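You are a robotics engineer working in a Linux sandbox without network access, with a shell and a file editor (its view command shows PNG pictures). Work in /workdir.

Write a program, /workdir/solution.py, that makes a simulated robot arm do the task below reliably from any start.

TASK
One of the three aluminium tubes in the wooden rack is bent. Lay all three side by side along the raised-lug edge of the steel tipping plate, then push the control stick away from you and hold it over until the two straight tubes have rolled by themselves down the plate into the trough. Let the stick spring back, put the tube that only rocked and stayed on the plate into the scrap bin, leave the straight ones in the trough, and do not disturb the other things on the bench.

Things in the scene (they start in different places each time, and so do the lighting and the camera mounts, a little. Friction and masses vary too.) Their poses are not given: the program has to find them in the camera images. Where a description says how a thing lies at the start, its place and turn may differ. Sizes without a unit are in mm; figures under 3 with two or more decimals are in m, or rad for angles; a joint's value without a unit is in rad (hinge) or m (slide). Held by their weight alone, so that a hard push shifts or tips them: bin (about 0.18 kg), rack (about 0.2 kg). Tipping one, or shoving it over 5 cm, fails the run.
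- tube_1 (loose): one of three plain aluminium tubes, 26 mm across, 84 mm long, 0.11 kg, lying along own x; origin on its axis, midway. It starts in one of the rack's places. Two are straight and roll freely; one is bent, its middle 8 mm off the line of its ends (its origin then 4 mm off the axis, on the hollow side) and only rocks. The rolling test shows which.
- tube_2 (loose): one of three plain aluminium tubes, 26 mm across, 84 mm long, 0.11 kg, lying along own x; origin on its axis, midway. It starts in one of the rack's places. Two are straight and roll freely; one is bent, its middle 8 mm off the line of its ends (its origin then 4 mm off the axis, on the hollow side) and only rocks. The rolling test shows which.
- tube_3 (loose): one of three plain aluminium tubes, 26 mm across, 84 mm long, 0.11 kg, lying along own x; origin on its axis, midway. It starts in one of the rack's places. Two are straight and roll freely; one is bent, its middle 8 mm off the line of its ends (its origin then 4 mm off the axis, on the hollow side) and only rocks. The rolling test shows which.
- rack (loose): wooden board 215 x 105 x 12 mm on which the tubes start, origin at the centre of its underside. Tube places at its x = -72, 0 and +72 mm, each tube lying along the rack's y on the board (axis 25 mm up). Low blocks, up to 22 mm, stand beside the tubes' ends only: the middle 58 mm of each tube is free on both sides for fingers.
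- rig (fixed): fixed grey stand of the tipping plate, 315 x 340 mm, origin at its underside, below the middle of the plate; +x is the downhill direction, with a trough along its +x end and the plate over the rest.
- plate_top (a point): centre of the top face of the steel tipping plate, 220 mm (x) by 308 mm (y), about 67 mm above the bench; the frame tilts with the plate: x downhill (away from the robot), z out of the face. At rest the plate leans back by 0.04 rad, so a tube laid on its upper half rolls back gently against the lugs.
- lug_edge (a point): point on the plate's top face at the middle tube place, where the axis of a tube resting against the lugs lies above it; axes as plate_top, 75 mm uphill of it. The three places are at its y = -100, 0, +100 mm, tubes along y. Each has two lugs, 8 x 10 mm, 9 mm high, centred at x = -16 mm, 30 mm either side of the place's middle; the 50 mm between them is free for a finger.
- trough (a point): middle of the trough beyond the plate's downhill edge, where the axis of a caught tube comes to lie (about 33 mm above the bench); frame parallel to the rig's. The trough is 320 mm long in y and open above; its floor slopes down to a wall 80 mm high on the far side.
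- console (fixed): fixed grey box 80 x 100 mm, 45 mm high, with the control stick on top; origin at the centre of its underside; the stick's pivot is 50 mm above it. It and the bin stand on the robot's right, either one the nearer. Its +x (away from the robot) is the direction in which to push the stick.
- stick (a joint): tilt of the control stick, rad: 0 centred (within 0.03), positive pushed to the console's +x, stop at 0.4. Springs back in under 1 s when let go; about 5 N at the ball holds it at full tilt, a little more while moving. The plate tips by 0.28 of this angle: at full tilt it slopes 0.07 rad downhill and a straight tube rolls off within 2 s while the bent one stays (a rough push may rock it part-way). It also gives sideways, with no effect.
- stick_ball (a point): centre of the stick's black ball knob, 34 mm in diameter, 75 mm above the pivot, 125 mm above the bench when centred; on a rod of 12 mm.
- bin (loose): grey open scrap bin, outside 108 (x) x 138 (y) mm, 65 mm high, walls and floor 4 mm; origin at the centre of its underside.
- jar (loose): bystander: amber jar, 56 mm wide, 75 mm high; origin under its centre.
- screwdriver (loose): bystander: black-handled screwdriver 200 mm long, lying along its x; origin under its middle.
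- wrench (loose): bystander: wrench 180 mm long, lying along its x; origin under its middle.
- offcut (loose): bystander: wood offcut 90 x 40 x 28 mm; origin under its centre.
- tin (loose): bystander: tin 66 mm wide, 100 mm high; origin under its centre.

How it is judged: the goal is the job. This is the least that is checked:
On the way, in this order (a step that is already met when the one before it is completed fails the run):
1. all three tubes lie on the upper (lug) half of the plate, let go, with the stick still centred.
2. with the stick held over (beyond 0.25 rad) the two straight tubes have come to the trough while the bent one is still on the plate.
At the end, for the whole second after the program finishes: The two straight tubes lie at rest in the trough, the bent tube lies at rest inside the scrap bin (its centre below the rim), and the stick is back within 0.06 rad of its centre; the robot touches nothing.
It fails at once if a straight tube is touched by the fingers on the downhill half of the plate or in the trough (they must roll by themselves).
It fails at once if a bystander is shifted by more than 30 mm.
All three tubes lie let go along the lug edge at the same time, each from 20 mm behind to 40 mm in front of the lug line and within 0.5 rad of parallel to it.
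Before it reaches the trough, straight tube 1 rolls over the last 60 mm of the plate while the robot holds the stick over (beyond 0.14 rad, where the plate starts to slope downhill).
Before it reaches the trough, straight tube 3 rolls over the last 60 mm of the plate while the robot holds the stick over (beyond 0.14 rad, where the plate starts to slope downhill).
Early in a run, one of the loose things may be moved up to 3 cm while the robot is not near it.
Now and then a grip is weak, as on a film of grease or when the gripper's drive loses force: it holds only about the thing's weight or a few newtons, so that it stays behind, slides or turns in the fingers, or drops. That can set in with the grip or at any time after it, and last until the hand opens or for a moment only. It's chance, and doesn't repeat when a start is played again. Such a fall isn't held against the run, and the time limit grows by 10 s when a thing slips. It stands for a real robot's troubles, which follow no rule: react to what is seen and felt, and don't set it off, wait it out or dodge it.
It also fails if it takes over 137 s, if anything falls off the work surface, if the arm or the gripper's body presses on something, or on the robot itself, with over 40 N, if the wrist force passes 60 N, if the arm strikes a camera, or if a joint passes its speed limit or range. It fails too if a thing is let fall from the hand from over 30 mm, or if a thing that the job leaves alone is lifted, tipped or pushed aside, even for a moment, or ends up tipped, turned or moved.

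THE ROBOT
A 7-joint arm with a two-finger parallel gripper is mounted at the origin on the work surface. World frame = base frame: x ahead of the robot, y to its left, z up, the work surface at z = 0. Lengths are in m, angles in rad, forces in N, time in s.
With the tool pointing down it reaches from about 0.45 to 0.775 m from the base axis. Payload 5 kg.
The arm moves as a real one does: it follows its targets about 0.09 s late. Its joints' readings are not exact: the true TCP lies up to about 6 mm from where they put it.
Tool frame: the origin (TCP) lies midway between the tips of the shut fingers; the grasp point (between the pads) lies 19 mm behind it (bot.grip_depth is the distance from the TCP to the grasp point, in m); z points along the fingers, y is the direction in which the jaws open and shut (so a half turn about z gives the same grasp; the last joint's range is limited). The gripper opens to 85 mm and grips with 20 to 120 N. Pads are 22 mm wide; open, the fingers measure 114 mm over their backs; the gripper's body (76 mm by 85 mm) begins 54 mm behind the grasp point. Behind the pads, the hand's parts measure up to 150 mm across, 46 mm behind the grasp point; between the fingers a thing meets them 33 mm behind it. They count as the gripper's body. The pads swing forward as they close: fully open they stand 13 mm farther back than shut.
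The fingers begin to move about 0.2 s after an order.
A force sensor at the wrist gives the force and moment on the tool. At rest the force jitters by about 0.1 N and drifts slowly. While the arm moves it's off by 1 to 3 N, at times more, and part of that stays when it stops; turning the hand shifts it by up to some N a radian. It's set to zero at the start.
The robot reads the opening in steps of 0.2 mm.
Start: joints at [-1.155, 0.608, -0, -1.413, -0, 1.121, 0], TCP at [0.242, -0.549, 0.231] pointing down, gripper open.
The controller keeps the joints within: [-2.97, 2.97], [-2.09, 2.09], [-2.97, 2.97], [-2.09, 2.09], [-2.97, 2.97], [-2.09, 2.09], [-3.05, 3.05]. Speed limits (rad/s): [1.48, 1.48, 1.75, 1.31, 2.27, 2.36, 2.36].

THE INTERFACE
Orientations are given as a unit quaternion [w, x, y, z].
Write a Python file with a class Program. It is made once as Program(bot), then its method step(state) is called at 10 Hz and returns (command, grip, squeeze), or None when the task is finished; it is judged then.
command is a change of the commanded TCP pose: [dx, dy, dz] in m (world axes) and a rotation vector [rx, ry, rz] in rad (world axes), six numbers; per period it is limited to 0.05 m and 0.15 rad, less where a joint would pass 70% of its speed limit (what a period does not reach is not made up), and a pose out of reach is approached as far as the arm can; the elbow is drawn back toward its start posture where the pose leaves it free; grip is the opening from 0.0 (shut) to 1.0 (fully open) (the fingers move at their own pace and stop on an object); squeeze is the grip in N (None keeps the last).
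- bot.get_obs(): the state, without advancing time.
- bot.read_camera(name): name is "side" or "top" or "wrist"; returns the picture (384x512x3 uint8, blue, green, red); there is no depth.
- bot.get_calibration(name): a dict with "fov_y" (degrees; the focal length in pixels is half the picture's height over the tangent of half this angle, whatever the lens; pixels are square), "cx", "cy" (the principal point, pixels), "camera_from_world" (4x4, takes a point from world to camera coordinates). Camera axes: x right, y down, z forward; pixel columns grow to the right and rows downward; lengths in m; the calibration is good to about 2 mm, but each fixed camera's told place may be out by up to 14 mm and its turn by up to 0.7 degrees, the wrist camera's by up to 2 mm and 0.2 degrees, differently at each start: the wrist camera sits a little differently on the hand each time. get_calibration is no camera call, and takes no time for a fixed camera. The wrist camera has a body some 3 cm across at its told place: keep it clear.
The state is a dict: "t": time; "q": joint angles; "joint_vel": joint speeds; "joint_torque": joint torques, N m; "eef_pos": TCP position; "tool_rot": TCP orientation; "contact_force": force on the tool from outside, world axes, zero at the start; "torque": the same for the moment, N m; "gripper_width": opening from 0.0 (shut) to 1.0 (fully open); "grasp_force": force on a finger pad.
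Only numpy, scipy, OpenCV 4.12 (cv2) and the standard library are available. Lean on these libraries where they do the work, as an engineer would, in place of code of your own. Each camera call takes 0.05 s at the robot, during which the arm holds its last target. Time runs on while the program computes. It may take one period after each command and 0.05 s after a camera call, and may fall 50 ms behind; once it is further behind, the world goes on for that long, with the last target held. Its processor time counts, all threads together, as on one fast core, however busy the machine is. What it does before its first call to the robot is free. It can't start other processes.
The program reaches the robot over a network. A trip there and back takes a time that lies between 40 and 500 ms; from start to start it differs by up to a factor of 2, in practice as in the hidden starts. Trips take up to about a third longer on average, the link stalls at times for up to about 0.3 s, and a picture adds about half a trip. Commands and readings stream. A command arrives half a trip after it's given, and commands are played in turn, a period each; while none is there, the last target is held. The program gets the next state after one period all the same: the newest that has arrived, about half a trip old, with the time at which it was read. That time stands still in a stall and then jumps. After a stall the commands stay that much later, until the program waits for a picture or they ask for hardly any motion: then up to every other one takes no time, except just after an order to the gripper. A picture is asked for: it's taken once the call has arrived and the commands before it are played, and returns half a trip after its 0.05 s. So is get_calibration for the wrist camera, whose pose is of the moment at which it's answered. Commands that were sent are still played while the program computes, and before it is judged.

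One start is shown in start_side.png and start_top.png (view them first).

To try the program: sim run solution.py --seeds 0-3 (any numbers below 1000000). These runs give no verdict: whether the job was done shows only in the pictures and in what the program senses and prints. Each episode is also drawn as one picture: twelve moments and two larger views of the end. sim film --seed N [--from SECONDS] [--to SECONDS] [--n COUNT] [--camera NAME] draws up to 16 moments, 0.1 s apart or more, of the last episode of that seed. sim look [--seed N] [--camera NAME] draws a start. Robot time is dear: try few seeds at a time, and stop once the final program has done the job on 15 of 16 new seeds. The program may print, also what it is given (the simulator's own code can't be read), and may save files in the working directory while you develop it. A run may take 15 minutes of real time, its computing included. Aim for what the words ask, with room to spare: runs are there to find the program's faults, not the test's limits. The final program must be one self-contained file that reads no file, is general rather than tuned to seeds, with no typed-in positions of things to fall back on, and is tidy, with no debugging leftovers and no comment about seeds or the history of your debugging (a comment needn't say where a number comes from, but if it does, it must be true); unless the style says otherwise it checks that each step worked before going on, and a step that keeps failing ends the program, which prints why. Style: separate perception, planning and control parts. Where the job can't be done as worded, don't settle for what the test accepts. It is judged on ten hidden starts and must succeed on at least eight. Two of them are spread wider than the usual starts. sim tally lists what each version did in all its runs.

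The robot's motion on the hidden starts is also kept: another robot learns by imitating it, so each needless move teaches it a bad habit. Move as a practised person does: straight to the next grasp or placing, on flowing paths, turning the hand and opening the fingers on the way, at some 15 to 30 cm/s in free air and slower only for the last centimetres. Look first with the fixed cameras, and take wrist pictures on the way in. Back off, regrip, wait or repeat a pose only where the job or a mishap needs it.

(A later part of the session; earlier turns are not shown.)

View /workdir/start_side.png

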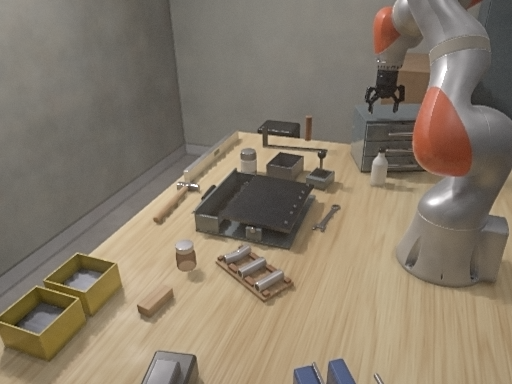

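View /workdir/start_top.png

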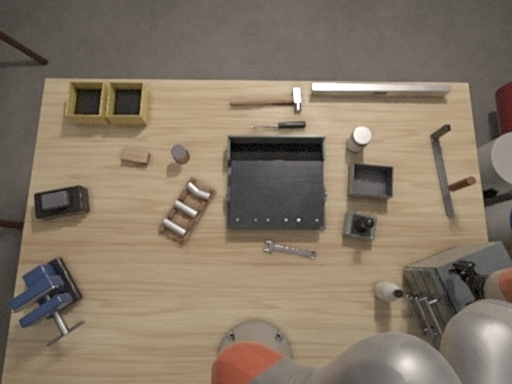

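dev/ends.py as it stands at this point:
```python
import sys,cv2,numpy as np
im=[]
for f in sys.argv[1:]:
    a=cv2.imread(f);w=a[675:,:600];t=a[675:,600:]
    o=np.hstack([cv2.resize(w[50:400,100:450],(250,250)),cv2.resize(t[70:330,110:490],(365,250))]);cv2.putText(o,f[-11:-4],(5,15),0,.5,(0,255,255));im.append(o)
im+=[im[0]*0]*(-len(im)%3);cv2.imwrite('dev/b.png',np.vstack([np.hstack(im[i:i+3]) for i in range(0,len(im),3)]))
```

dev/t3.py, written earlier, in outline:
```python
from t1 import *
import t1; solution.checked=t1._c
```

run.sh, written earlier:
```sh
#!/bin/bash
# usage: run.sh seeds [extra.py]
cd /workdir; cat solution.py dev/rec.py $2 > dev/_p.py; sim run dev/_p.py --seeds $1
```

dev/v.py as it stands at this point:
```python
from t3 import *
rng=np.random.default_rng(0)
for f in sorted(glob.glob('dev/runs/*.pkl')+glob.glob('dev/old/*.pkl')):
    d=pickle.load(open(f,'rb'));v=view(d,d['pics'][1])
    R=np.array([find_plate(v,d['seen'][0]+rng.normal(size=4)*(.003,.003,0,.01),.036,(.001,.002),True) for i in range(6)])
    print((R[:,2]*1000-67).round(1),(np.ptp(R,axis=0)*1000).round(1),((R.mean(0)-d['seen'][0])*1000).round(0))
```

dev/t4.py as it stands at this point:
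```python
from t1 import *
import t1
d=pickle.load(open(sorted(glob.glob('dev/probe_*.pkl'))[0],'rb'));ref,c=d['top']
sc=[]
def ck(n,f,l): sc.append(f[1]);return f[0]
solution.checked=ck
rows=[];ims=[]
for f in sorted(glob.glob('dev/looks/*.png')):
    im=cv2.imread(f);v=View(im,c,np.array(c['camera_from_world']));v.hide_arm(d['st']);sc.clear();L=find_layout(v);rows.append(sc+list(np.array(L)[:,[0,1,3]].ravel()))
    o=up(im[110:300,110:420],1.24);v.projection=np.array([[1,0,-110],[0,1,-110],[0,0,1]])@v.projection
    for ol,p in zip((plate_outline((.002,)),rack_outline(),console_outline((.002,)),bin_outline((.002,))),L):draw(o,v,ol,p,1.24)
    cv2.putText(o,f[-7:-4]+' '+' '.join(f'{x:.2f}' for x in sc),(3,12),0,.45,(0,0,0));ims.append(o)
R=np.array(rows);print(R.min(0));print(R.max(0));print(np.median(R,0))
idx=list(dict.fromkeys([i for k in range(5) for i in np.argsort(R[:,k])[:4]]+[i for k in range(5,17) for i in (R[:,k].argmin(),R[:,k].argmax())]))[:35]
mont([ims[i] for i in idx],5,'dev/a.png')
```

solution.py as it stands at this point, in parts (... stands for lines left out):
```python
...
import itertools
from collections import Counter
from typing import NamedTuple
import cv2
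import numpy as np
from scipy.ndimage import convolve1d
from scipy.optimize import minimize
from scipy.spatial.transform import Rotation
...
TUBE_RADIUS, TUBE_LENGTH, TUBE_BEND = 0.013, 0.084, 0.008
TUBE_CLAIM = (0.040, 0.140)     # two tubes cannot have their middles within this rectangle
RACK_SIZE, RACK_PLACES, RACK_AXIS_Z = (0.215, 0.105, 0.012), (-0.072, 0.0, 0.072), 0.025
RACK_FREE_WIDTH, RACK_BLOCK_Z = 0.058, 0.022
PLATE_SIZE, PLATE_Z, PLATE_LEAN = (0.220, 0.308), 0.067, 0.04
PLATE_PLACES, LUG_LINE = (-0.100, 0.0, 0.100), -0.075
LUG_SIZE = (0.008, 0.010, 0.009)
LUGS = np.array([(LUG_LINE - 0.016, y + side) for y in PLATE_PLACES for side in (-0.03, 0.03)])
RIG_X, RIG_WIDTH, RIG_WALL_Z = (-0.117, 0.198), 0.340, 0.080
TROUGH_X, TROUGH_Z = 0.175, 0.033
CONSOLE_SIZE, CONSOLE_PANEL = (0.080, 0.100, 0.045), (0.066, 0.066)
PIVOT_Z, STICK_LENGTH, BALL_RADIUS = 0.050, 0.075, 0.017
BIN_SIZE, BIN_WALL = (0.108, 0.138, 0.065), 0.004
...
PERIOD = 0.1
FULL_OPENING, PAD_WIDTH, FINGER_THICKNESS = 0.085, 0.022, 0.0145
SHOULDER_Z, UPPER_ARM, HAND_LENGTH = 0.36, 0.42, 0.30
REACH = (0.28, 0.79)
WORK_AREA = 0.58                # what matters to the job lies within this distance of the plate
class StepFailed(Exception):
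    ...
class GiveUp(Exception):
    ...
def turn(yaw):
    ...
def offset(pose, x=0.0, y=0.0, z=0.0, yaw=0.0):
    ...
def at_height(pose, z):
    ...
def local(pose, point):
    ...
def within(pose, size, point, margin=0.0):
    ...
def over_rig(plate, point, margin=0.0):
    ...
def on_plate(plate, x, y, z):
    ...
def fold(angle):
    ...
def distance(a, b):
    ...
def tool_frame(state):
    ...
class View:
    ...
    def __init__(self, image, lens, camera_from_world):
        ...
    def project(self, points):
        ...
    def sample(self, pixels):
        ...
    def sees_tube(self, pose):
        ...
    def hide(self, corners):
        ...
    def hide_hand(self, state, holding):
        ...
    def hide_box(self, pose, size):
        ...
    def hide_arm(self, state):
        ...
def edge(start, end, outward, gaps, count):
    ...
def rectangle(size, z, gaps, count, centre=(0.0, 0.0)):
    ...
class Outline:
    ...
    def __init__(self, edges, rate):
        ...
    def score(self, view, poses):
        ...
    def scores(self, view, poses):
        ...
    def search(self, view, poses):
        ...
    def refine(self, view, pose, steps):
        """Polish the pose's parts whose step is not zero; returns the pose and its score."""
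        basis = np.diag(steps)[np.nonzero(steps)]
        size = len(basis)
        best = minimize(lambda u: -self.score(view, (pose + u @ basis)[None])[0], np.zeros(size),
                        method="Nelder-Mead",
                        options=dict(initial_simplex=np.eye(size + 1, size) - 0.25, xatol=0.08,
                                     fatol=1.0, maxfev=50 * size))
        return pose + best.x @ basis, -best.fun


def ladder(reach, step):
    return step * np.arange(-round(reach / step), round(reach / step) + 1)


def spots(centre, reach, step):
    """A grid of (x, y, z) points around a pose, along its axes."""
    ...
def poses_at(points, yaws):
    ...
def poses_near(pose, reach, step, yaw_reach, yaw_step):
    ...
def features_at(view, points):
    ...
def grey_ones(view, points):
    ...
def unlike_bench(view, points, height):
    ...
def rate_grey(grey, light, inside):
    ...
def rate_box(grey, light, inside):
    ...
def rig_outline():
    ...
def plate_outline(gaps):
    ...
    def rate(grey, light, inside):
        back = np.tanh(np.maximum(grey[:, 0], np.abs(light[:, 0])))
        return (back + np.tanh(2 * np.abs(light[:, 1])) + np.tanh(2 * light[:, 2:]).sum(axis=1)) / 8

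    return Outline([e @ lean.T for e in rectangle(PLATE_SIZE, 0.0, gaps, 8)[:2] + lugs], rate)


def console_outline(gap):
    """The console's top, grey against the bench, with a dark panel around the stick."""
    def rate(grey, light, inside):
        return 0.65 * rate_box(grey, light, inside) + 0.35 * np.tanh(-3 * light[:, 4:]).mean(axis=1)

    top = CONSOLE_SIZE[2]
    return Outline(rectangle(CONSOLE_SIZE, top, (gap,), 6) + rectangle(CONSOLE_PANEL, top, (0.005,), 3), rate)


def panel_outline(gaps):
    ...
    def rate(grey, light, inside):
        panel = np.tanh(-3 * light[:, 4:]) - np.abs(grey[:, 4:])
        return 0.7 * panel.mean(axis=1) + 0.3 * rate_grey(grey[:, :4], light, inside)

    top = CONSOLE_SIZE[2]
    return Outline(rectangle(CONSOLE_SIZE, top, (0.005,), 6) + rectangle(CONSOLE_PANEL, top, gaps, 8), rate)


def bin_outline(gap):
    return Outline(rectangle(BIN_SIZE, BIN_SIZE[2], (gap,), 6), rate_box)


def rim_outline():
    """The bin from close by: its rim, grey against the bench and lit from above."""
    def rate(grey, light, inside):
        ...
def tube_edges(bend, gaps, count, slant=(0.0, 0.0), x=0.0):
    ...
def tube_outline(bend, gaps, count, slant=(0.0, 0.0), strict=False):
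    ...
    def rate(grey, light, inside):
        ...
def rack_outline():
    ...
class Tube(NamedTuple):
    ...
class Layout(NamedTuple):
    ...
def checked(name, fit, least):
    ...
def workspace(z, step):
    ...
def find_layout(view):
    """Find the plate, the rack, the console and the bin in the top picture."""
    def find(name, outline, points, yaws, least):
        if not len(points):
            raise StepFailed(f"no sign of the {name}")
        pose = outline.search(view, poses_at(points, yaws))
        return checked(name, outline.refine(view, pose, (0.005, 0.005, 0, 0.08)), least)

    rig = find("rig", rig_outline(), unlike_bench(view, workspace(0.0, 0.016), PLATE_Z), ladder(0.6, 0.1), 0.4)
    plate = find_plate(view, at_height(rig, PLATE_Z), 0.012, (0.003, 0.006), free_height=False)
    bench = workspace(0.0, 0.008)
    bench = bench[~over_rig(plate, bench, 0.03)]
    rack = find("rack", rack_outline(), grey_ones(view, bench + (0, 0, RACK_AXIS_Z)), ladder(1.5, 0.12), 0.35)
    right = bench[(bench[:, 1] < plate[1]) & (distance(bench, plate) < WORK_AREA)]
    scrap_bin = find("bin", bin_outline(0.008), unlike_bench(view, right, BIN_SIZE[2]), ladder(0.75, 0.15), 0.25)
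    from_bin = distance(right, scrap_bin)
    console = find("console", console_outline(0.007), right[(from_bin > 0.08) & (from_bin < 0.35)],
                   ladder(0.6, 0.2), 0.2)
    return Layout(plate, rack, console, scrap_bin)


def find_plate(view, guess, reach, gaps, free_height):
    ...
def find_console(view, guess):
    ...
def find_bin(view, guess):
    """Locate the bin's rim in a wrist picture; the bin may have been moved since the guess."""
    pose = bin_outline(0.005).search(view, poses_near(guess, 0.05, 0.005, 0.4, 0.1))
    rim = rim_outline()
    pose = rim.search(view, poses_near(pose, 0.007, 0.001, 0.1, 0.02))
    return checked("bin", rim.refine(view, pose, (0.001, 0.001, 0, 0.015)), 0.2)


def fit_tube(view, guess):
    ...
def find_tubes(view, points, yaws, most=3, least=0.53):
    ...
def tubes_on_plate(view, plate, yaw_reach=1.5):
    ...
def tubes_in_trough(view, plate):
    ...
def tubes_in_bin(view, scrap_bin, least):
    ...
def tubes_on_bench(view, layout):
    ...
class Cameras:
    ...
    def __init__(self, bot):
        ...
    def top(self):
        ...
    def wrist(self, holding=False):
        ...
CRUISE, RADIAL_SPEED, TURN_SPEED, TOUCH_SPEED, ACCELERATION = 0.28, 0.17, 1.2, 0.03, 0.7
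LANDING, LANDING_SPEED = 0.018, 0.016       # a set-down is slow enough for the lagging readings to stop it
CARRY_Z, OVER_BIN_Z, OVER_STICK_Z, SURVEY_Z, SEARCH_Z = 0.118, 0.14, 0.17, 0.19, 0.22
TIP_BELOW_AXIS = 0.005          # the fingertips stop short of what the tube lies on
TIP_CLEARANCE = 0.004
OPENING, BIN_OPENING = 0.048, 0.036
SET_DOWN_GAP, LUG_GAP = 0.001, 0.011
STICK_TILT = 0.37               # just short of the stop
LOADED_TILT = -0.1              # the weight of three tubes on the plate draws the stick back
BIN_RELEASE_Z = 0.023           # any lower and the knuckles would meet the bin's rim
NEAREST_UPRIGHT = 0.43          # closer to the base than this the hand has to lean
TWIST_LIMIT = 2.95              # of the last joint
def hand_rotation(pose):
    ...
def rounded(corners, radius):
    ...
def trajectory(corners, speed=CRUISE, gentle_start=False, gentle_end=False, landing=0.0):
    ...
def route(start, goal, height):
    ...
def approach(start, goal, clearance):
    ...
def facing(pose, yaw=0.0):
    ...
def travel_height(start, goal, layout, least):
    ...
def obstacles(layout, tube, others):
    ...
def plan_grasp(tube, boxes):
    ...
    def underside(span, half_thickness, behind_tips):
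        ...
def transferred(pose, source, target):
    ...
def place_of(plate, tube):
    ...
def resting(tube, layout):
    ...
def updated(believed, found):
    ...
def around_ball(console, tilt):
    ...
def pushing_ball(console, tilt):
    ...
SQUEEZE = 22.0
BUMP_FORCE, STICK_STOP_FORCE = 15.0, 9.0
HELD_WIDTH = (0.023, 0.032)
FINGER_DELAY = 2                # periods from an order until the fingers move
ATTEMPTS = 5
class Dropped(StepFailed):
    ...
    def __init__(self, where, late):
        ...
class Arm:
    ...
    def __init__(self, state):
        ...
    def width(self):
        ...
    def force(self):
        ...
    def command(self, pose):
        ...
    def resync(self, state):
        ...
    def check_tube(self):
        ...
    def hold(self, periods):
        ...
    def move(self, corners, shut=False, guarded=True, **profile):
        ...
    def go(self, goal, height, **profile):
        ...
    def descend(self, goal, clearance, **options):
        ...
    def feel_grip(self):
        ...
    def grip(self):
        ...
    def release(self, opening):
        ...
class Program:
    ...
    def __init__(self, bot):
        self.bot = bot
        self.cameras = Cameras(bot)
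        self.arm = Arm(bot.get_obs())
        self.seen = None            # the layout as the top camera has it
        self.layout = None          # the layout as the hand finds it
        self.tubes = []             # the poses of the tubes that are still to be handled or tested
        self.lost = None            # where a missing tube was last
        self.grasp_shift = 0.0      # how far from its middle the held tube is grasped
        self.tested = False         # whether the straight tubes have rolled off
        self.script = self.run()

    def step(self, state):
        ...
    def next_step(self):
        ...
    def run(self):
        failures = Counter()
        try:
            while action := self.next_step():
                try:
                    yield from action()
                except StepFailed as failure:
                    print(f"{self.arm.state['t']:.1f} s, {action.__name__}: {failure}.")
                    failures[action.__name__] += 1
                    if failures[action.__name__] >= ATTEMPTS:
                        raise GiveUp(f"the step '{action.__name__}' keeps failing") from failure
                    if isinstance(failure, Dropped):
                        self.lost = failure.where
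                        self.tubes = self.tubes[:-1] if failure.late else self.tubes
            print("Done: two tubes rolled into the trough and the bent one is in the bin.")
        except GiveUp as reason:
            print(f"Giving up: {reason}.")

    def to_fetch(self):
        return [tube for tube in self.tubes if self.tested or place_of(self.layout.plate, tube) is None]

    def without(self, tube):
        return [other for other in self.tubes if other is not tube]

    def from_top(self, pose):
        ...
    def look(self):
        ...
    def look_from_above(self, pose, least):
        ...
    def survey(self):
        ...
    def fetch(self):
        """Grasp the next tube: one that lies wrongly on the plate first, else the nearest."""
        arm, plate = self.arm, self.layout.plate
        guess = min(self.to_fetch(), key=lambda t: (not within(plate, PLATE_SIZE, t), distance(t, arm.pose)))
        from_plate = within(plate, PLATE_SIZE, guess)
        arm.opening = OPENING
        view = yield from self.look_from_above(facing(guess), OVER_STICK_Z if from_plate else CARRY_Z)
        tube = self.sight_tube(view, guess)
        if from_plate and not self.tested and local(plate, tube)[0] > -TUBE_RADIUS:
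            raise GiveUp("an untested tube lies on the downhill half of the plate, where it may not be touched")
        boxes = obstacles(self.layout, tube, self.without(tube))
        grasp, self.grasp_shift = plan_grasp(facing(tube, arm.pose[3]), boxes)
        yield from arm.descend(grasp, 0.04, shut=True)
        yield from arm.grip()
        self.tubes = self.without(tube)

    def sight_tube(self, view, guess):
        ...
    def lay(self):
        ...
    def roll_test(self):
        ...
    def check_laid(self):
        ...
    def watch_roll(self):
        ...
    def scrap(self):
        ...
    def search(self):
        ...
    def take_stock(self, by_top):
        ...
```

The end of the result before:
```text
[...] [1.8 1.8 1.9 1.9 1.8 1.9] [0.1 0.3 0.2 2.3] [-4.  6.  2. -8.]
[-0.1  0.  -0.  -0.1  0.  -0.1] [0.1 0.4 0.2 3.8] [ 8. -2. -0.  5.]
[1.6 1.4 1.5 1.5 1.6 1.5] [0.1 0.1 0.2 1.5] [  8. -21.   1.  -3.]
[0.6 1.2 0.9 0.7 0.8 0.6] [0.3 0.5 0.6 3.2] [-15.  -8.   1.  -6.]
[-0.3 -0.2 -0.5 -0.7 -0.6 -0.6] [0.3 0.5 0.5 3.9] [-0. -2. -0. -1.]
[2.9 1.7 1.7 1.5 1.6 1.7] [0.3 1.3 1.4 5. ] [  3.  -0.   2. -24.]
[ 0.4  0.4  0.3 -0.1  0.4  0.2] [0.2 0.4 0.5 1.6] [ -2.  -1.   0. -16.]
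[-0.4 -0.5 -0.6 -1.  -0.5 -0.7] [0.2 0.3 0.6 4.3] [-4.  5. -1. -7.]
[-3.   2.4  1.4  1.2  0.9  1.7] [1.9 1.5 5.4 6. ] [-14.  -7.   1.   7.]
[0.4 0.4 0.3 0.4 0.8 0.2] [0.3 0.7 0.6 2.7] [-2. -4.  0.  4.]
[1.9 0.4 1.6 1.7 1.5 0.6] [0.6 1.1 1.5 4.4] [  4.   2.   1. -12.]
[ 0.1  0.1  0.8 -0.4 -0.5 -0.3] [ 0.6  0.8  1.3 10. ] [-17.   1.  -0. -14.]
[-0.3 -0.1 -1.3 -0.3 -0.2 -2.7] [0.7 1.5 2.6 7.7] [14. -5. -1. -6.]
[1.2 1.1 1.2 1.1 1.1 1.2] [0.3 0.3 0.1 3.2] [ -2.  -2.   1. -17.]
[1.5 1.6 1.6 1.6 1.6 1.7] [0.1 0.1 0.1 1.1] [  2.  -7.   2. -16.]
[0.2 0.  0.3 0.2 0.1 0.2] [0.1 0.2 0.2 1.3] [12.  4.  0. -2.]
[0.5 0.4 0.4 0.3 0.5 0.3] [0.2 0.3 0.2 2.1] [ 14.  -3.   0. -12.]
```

```bash
cd /workdir; python3 - <<'E'
s=open('solution.py').read()
i=s.index("        best = minimize(");j=s.index("def ladder")
s=s[:i]+'''        simplex, score = 1.5 * np.eye(size + 1, size), -np.inf
        for side in (1, -1, 1, -1):         # the simplex can stall, so restart it while that helps
            best = minimize(lambda u: -self.score(view, (pose + u @ basis)[None])[0], np.zeros(size),
                            method="Nelder-Mead",
                            options=dict(initial_simplex=side * simplex, xatol=0.08, fatol=1.0, maxfev=50 * size))
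            pose, score, gain = pose + best.x @ basis, -best.fun, -best.fun - score
            if gain < 0.002:
                break
        return pose, score


'''+s[j:]
open('solution.py','w').write(s)
E
time OMP_NUM_THREADS=1 python3 dev/v.py; OMP_NUM_THREADS=1 python3 dev/t4.py
```

```text
[1.  1.1 1.2 1.3 1.5 1.3] [0.1 0.2 0.6 1.9] [-10.  -4.   1.   5.]
[ 0.   0.1 -0.  -0.   0.1 -0.1] [0.1 0.3 0.2 3.3] [ 8. -2.  0.  5.]
[0.7 0.8 0.8 0.7 0.7 0.7] [0.1 0.1 0.1 1.5] [-15.  -8.   1.  -7.]
[1.8 1.9 1.8 1.8 1.8 1.9] [0.1 0.2 0.1 1.2] [-4.  6.  2. -8.]
[1.5 1.5 1.4 1.5 1.5 1.5] [0.  0.1 0.1 0.6] [  8. -21.   1.  -3.]
[1.9 2.  1.9 1.9 1.8 1.9] [0.1 0.1 0.1 0.7] [-4.  6.  2. -7.]
[-0.   0.  -0.1  0.   0.   0.1] [0.1 0.2 0.1 1.2] [ 8. -2.  0.  5.]
[1.5 1.5 1.5 1.6 1.5 1.5] [0.  0.  0.1 0.4] [  8. -21.   2.  -3.]
[1.2 1.1 0.9 0.9 1.1 0.9] [0.2 0.3 0.3 1.8] [-15.  -8.   1.  -5.]
[-0.5 -0.6 -0.5 -0.6 -0.6 -0.6] [0.1 0.1 0.1 0.5] [-0. -2. -1. -2.]
[0.8 1.  2.9 2.9 1.4 2.8] [0.6 1.  2.1 6.9] [  3.   1.   2. -20.]
[0.4 0.9 0.3 0.3 0.4 0.7] [0.3 0.8 0.6 3.7] [ -2.  -0.   1. -15.]
[-0.6 -0.4  0.1 -0.4 -0.5 -0.5] [0.5 0.3 0.7 3.4] [-4.  5. -0. -5.]
[2.2 2.6 2.7 2.2 1.8 1.7] [0.7 0.8 1.  6.9] [-14.  -7.   2.   8.]
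[ 0.3  0.4 -0.7  0.4  0.4  0.5] [0.2 0.6 1.1 2. ] [-2. -4.  0.  5.]
[0.4 0.2 0.3 0.6 1.8 0.6] [0.3 0.8 1.6 4.5] [  4.   1.   1. -10.]
[-0.3 -0.5 -0.5 -0.5 -0.4 -0.5] [0.2 0.1 0.2 0.8] [-17.   1.  -0. -14.]
[-0.2 -0.4 -0.2 -0.2 -0.3  0.1] [0.2 0.5 0.5 2.3] [14. -5. -0. -4.]
[1.2 1.1 1.3 1.2 1.2 1.2] [0.  0.1 0.2 0.2] [ -2.  -2.   1. -17.]
[1.6 1.6 1.6 1.6 1.6 1.6] [0.  0.1 0.1 0.9] [  2.  -7.   2. -16.]
[0.2 0.2 0.1 0.1 0.  0.2] [0.  0.1 0.2 1.7] [12.  4.  0. -2.]
[0.4 0.3 0.4 0.4 0.4 0.4] [0.1 0.1 0.1 0.8] [ 14.  -3.   0. -12.]
[ 0.606   0.4639  0.643   0.4744  0.3065  0.4843 -0.1317 -0.2143  0.3979  0.1946 -0.6745  0.3525 -0.4501 -0.2685  0.3012 -0.4582 -0.2297]
[ 0.8601  0.7774  0.8597  0.787   0.8076  0.5741  0.138   0.0992  0.6089  0.4687  0.631   0.6052 -0.2025  0.2136  0.6525 -0.2037  0.2534]
[ 0.7602  0.645   0.7776  0.6976  0.7015  0.5253 -0.0292 -0.0344  0.5014  0.3421  0.0344  0.5045 -0.3403 -0.0102  0.4694 -0.3508 -0.0334]

real	0m3.223s
user	0m3.221s
sys	0m0.152s
```

```bash
cd /workdir; sim run solution.py --seeds 5000-5007 | grep -v printed; python3 dev/ends.py $(ls pics/film_*_500[0-7].png)
```

View /workdir/dev/b.png

```text
seed 5000: ran (51.49 s, 0.33 s of it while the program computed)
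  peaks (forces smoothed over 0.04 s; joint_speed as a share of its limit): {'wrist_N': 6.61, 'joint_speed': 0.47}
    Done: two tubes rolled into the trough and the bent one is in the bin.
seed 5001: ran (49.93 s, 0.44 s of it while the program computed)
  peaks (forces smoothed over 0.04 s; joint_speed as a share of its limit): {'wrist_N': 6.35, 'joint_speed': 0.51}
    Done: two tubes rolled into the trough and the bent one is in the bin.
seed 5002: ran (51.02 s, 0.38 s of it while the program computed)
  peaks (forces smoothed over 0.04 s; joint_speed as a share of its limit): {'wrist_N': 6.53, 'joint_speed': 0.56}
    Done: two tubes rolled into the trough and the bent one is in the bin.
seed 5003: ran (62.08 s, 0.35 s of it while the program computed)
  peaks (forces smoothed over 0.04 s; joint_speed as a share of its limit): {'wrist_N': 19.35, 'joint_speed': 0.5}
    28.6 s, lay: the tube slipped out of the fingers.
    Done: two tubes rolled into the trough and the bent one is in the bin.
seed 5004: ran (67.27 s, 0.57 s of it while the program computed)
  peaks (forces smoothed over 0.04 s; joint_speed as a share of its limit): {'wrist_N': 7.08, 'joint_speed': 0.52}
    10.0 s, lay: the tube slipped out of the fingers.
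    35.4 s, lay: the tube slipped out of the fingers.
    Done: two tubes rolled into the trough and the bent one is in the bin.
seed 5005: ran (54.38 s, 0.44 s of it while the program computed)
  peaks (forces smoothed over 0.04 s; joint_speed as a share of its limit): {'wrist_N': 6.61, 'joint_speed': 0.46}
    Done: two tubes rolled into the trough and the bent one is in the bin.
seed 5006: ran (58.55 s, 0.43 s of it while the program computed)
  peaks (forces smoothed over 0.04 s; joint_speed as a share of its limit): {'wrist_N': 6.99, 'joint_speed': 0.43}
    26.4 s, lay: the tube slipped out of the fingers.
    Done: two tubes rolled into the trough and the bent one is in the bin.
seed 5007: ran (52.1 s, 0.38 s of it while the program computed)
  peaks (forces smoothed over 0.04 s; joint_speed as a share of its limit): {'wrist_N': 6.22, 'joint_speed': 0.5}
    Done: two tubes rolled into the trough and the bent one is in the bin.
seed 5000 drawn, picture: /workdir/pics/film_35_5000.png
seed 5001 drawn, picture: /workdir/pics/film_35_5001.png
seed 5002 drawn, picture: /workdir/pics/film_35_5002.png
seed 5003 drawn, picture: /workdir/pics/film_35_5003.png
seed 5004 drawn, picture: /workdir/pics/film_35_5004.png
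seed 5005 drawn, picture: /workdir/pics/film_35_5005.png
seed 5006 drawn, picture: /workdir/pics/film_35_5006.png
seed 5007 drawn, picture: /workdir/pics/film_35_5007.png
8 run
```

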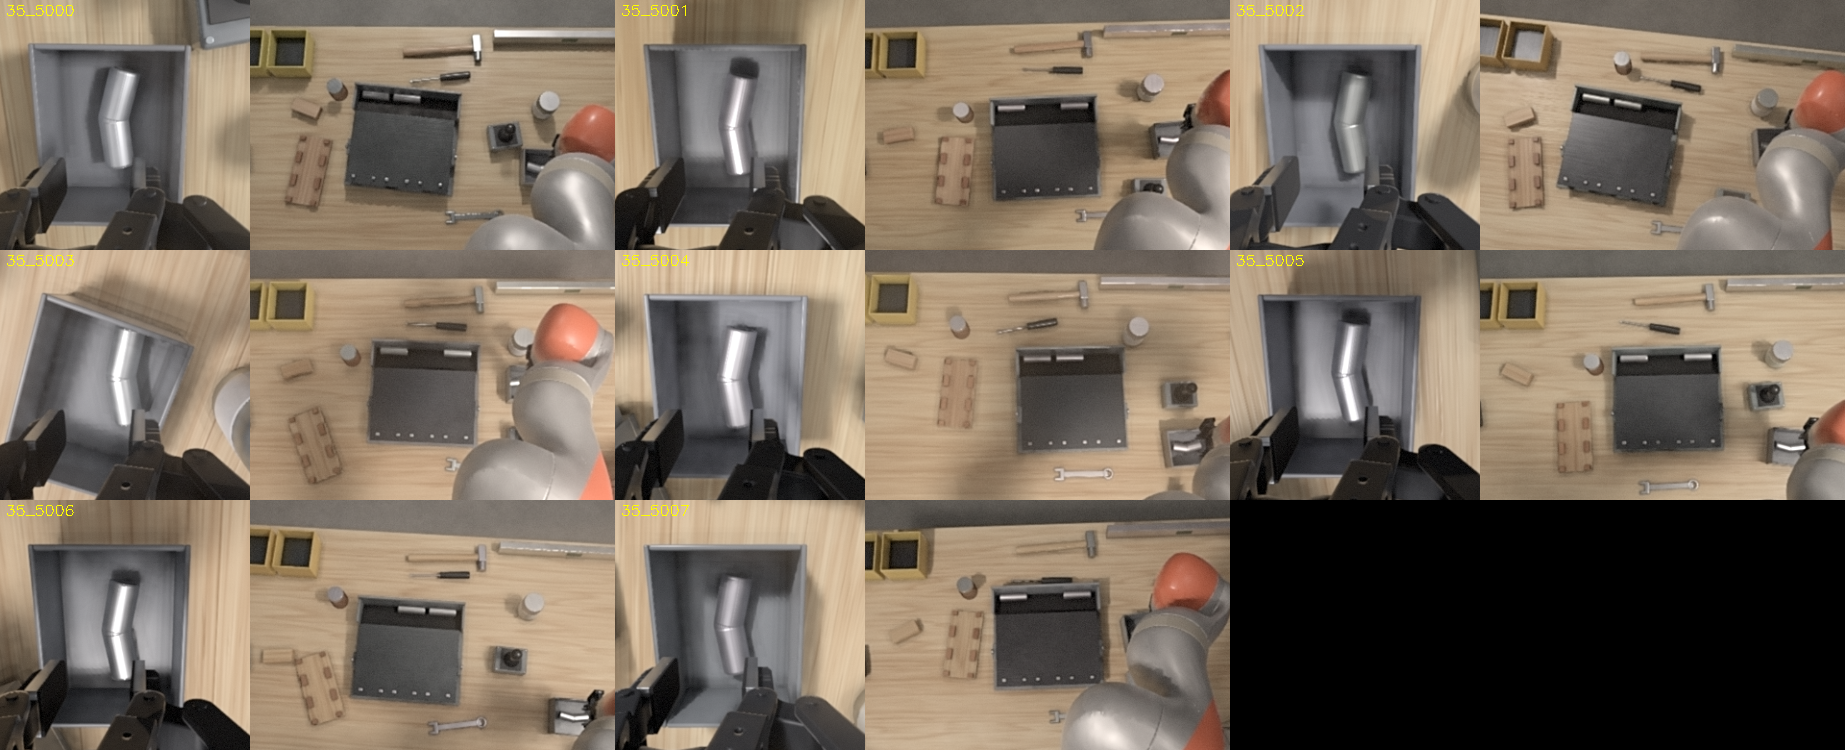

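```bash
cd /workdir; sim film --seed 5003 --from 54.5 --to 61 --n 12 --camera wrist; sim film --seed 5006 --from 0 --to 36 --n 12 --camera top;  sim film --seed 5004 --from 8 --to 11 --n 12 --camera wrist
```

```text
picture: /workdir/pics/part_0_5003.png
picture: /workdir/pics/part_1_5006.png
picture: /workdir/pics/part_2_5004.png
```

View /workdir/pics/part_0_5003.png

View /workdir/pics/part_1_5006.png

View /workdir/pics/part_2_5004.png

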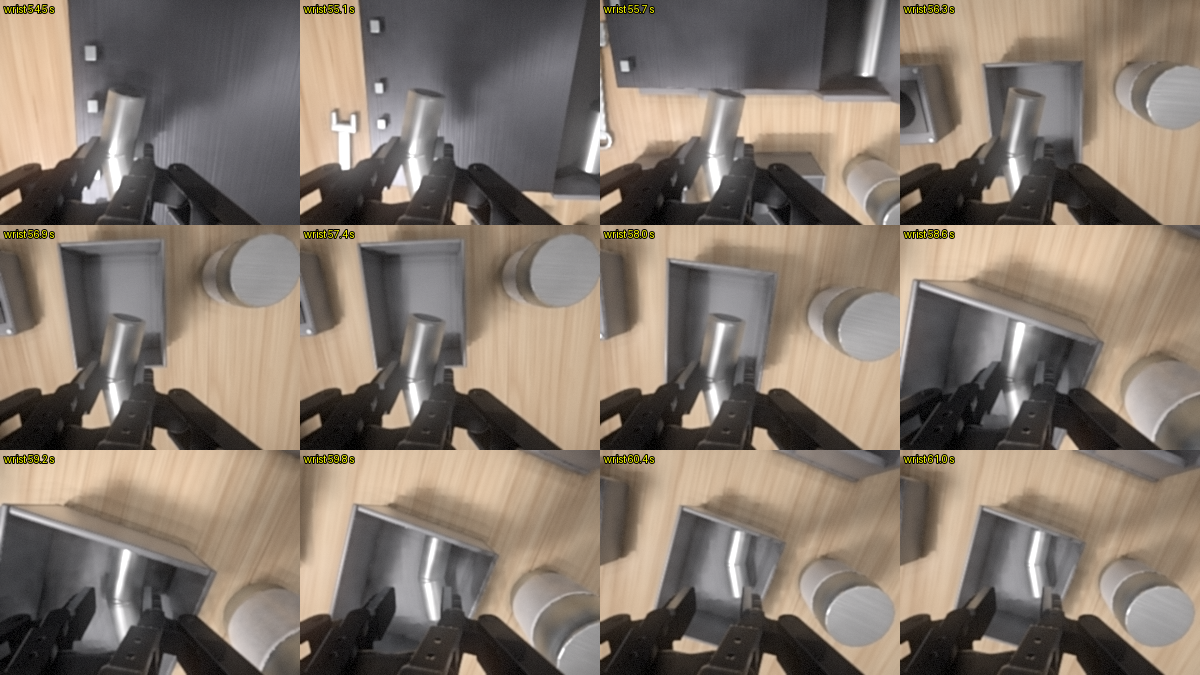

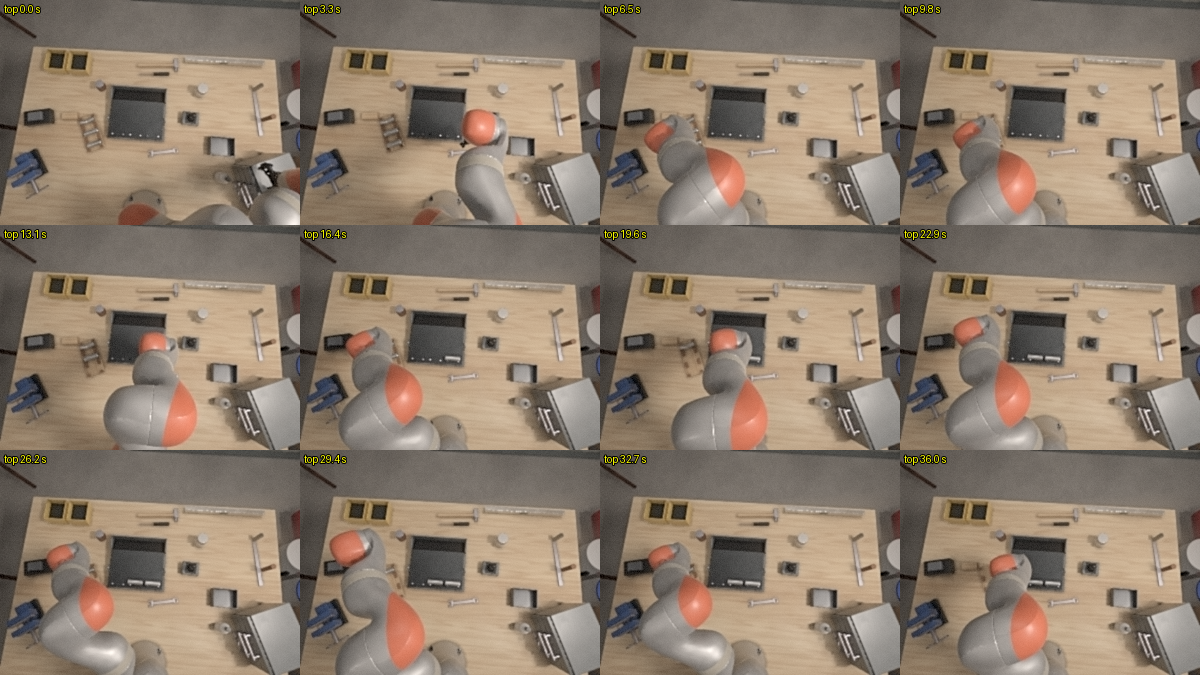

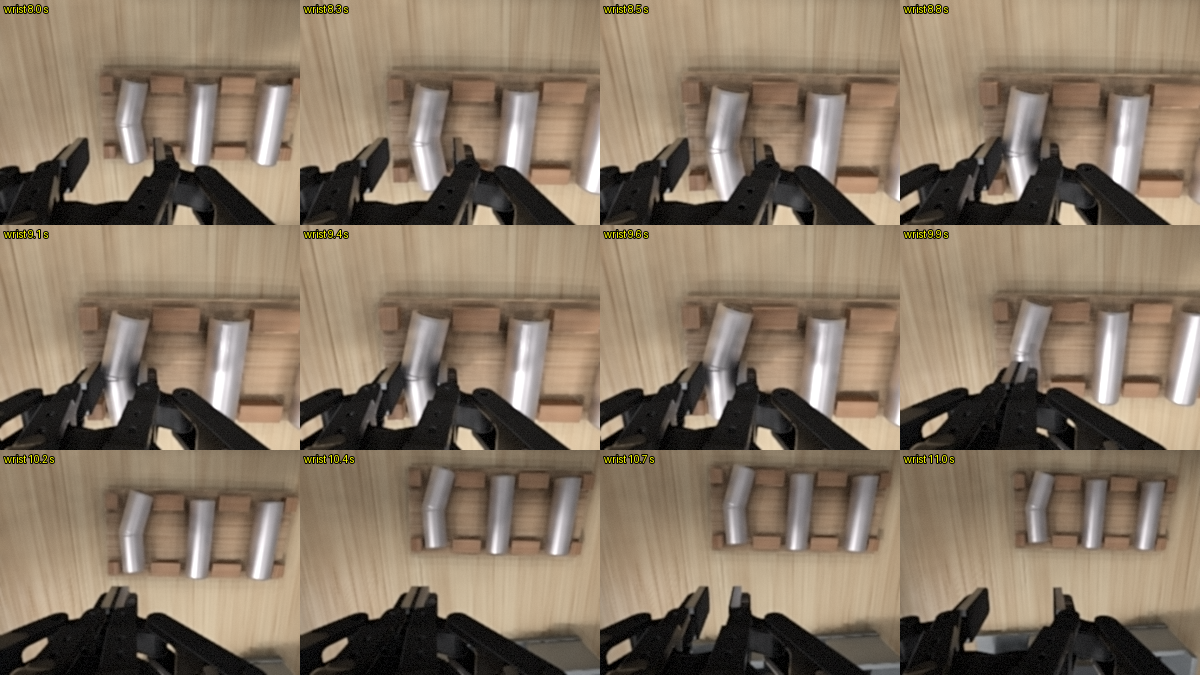

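```bash
cd /workdir; dev/run.sh 5003; cat > dev/v.py <<'E'
from t3 import *
d=pickle.load(open(sorted(glob.glob('dev/runs/*.pkl'))[-1],'rb'))
p=[p for p in d['pics'] if p['holding']][0];v=view(d,p)
g=transferred(d['seen'][3],d['seen'][0],d['plate']);print(g,d['bin'],[(f[1],f[2]) for f in p['fits']])
c=bin_outline(0.005).search(v,poses_near(g,0.05,0.005,0.4,0.1));print(c,bin_outline(.005).score(v,c[None]))
P=poses_near(g,0.05,0.002,0.4,0.04);r=rim_outline().search(v,P);print(r,rim_outline().score(v,r[None]),bin_outline(.005).score(v,r[None]))
o=up(p['im'],2);draw(o,v,bin_outline(.001),c,2);draw(o,v,bin_outline(.001),g,2,(255,0,0));draw(o,v,bin_outline(.001),r,2,(0,255,0))
mont([o,up(cv2.cvtColor(np.clip(v.features[...,0]*180+50,0,255).astype(np.uint8),8),2)],2,'dev/a.png')
E
python3 dev/v.py
```

View /workdir/dev/a.png

```text
seed 5003: ran (61.77 s, 0.57 s of it while the program computed)
  peaks (forces smoothed over 0.04 s; joint_speed as a share of its limit): {'wrist_N': 20.46, 'joint_speed': 0.5}
  printed:
    46.8 s, scrap: the tube slipped out of the fingers.
    Done: two tubes rolled into the trough and the bent one is in the bin.
    dev/runs/1799222391322255927.pkl
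seed 5003 drawn, picture: /workdir/pics/film_36_5003.png
1 run
[ 0.607  -0.3187  0.0007 -0.0742] [ 0.6091 -0.2806  0.0007  0.2952] [(array([ 0.6091, -0.2806,  0.0007,  0.2952]), np.float64(0.22046610713005066))]
[ 0.6042 -0.2884  0.0007  0.2258] [0.5437]
[ 0.5925 -0.2975  0.0007 -0.0342] [0.4945] [0.4831]
```

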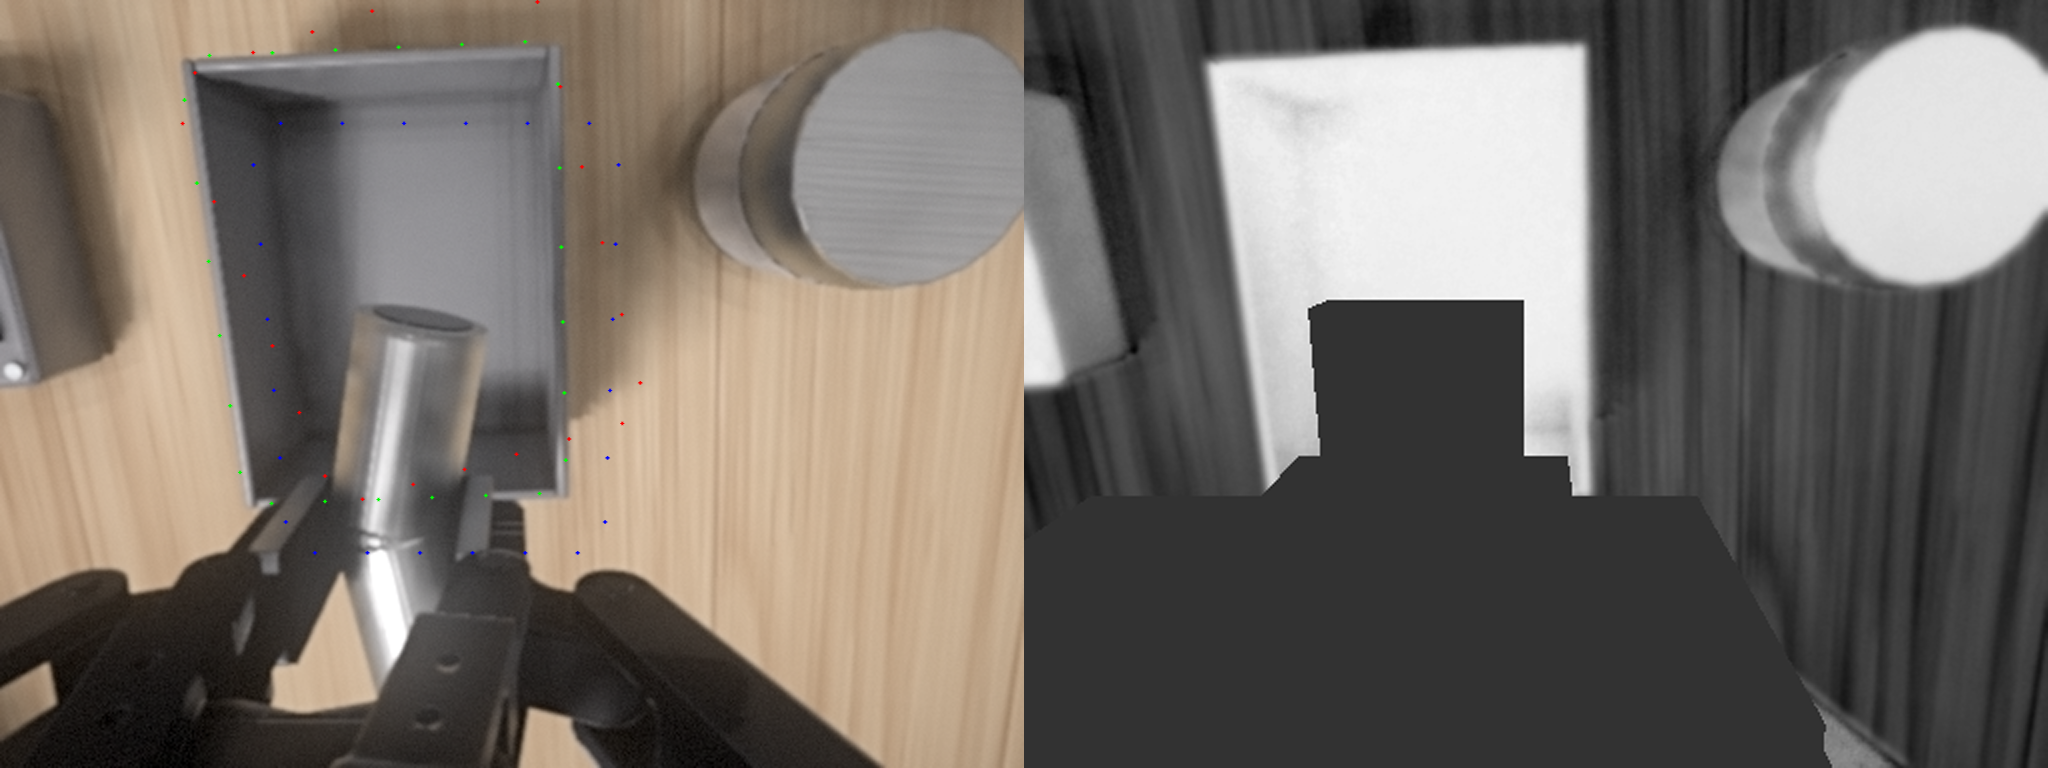

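```bash
cd /workdir; python3 - <<'E'
s=open('solution.py').read()
def rep(a,b):
    global s
    assert s.count(a)==1,(s.count(a),a)
    s=s.replace(a,b)
rep('''    pose = bin_outline(0.005).search(view, poses_near(guess, 0.05, 0.005, 0.4, 0.1))
    rim = rim_outline()
''','''    coarse = Outline(rectangle(BIN_SIZE, BIN_SIZE[2], (0.002, 0.005), 8), rate_grey)
    pose = coarse.search(view, poses_near(guess, 0.05, 0.004, 0.36, 0.06))
    rim = rim_outline()
''')
rep("(0.001, 0.001, 0, 0.015)), 0.2)","(0.001, 0.001, 0, 0.015)), 0.3)")
rep('''def bin_outline(gap):
    return Outline(rectangle(BIN_SIZE, BIN_SIZE[2], (gap,), 6), rate_box)''','''def bin_outline():
    return Outline(rectangle(BIN_SIZE, BIN_SIZE[2], (0.008,), 6), rate_box)''')
rep("bin_outline(0.008)","bin_outline()")
rep("def console_outline(gap):","def console_outline():");rep("top, (gap,), 6)","top, (0.007,), 6)")
rep('''console_outline(0.007), right[(from_bin > 0.08) & (from_bin < 0.35)],
                   ladder(0.6, 0.2), 0.2)''','''console_outline(), right[(from_bin > 0.08) & (from_bin < 0.35)], ladder(0.6, 0.2), 0.2)''')
rep('''                        self.lost = failure.where
                        self.tubes = self.tubes[:-1] if failure.late else self.tubes
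''','''                        self.note_drop(failure)
''')
rep('''    def to_fetch(self):''','''    def note_drop(self, drop):
        """A tube that stayed behind is simply fetched again; one that fell has to be searched for."""
        if drop.late:
            self.tubes, self.lost = self.tubes[:-1], drop.where
        elif np.linalg.norm(drop.where[:3] - self.picked[:3]) < 0.025 + abs(self.grasp_shift):
            self.tubes.append(self.picked)
        else:
            self.lost = drop.where

    def to_fetch(self):''')
rep('''        self.tubes = self.without(tube)

    def sight''','''        self.tubes, self.picked = self.without(tube), tube

    def sight''')
rep("        self.grasp_shift = 0.0      # how far from its middle the held tube is grasped","        self.picked = None          # where the held tube lay\n        self.grasp_shift = 0.0      # how far from its middle it is grasped")
open('solution.py','w').write(s)
E
sed -i 's/console_outline((.002,)),bin_outline((.002,))/console_outline(),bin_outline()/' dev/t4.py
cat > dev/v.py <<'E'
from t3 import *
rng=np.random.default_rng(1)
for f in sorted(glob.glob('dev/runs/*.pkl')+glob.glob('dev/old/*.pkl')):
    d=pickle.load(open(f,'rb'));g=transferred(d['seen'][3],d['seen'][0],d['plate']);P=d['pics']
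    for p in P:
        if p['holding']:
            v=view(d,p);t=time.process_time();c=find_bin(v,g);t=time.process_time()-t
            R=np.array([find_bin(v,c+rng.uniform(-1,1,4)*(.04,.04,0,.25)) for i in range(15)])
            R2=np.array([find_console(view(d,q),d['console']+rng.uniform(-1,1,4)*(.02,.02,0,.2)) for q in P if q['cam']=='wrist' and q['cmd'][2]<.18 and distance(q['cmd'],d['console'])<.03 for i in range(8)])
            print(round(rim_outline().score(v,c[None])[0],2),round(t,2),((c-g)*1000).round(),(np.ptp(R,axis=0)*1000).round(1),'console',(np.ptp(R2,axis=0)*1000).round(1))
    # tube sighting from displaced guesses
    for p in P:
        if p['cam']=='wrist' and abs(p['cmd'][2]-.118)<.001 and p['cmd'][1]>.25 and p['fits']:
            v=view(d,p);t0=min([x for x in p['fits'] if x[2]>.5],key=lambda x:distance(x[1],p['cmd']))[1];E=[]
            for i in range(5):
                gg=t0+rng.uniform(-1,1,4)*(.03,.035,0,.25);T=t3f(v,spots(gg,(.18,.05),.006),gg[3]+ladder(.45,.15),3,.35) if (t3f:=sys.modules['t3']._f) else 0
                T=[x.pose for x in T if x.score>.7*T[0].score];b=min(T,key=lambda x:distance(x,t0));E.append(np.r_[local(t0,b),b[3]-t0[3]])
            E=np.abs(E).max(0)
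            if E[0]>.002 or E[1]>.004 or E[2]>.06: print('   tube',E*1000)
E
OMP_NUM_THREADS=1 python3 dev/v.py
```

```text
0.56 0.05 [  5. -17.   0.  -1.] [0.1 0.1 0.  1.8] console [0.1 0.1 0.  2.7]
   tube [ 1.4577  0.3084 61.6876]
   tube [ 3.0666  0.2751 20.5586]
   tube [  3.1505   0.2116 107.2163]
   tube [ 2.7694  1.116  87.8827]
   tube [ 2.8039  0.767  68.6381]
0.57 0.04 [ 27.  -8.   0. -38.] [0.1 0.1 0.  1.7] console [ 0.1  0.3  0.  13.4]
   tube [ 4.8743  0.755  77.5307]
   tube [  3.9183   0.3771 131.4891]
0.54 0.05 [ 19.  -9.   0. -74.] [0.1 0.1 0.  3.7] console [0.1 0.1 0.  5.3]
   tube [2.974 0.211 4.191]
   tube [ 2.6635  0.4288 18.5266]
   tube [ 2.0722  0.1783 44.8272]
0.45 0.05 [ 27. -16.   0.  35.] [0.1 0.1 0.  2.1] console [0.1 0.1 0.  2.7]
   tube [ 2.7357  0.0747 19.3524]
0.69 0.05 [22. 11.  0.  7.] [0.1 0.1 0.  1.4] console [0.1 0.1 0.  2.7]
0.59 0.05 [-23.   7.   0.  27.] [0.1 0.1 0.  1.5] console [0.1 0.4 0.  4. ]
   tube [ 2.9763  0.4375 10.0445]
   tube [ 2.9189  0.8667 10.8392]
   tube [ 2.8544  0.2526 52.5137]
0.53 0.05 [34. -3.  0.  8.] [0.1 0.1 0.  1.7] console [ 0.3  0.7  0.  26.3]
   tube [ 6.6609  0.353  21.2352]
   tube [ 2.1556  1.526  17.8968]
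0.49 0.05 [  6. -20.   0.   5.] [ 1.2  0.7  0.  25.8] console [0.1 0.1 0.  4.9]
   tube [5.4187 0.1854 8.5037]
   tube [ 3.4113  0.5186 30.6228]
0.45 0.04 [31. -8.  0. -3.] [0.1 0.2 0.  1.6] console [0.1 0.2 0.  3.7]
   tube [ 3.5773  0.3488 31.9779]
   tube [ 3.864   0.4195 10.7956]
0.51 0.05 [-11. -22.   0.  51.] [0.1 0.1 0.  2.2] console [0.1 0.1 0.  3. ]
0.48 0.05 [ 29. -11.   0.  24.] [0.2 0.8 0.  3.1] console [0.1 0.4 0.  4.2]
0.53 0.05 [-22. -14.   0.  25.] [0.1 0.1 0.  2. ] console [ 0.5  0.4  0.  24.9]
   tube [  6.8936   1.1504 108.8531]
0.56 0.05 [-12.  -5.   0.  -8.] [0.1 0.1 0.  2.4] console [0.1 0.2 0.  4.5]
   tube [ 2.0305  0.5269 82.6349]
   tube [ 4.2549  1.0887 86.0294]
0.62 0.05 [  8.  21.   0. -15.] [0.1 0.1 0.  2. ] console [ 0.6  0.4  0.  39. ]
0.57 0.05 [-8. 23.  0. -4.] [0.2 0.1 0.  2.1] console [0.2 0.1 0.  4.8]
0.51 0.05 [-14.  21.   0.  39.] [0.1 0.1 0.  3.4] console [0.1 0.1 0.  4. ]
   tube [ 1.1614  0.8083 82.6103]
   tube [ 4.9178  0.2213 37.6172]
```

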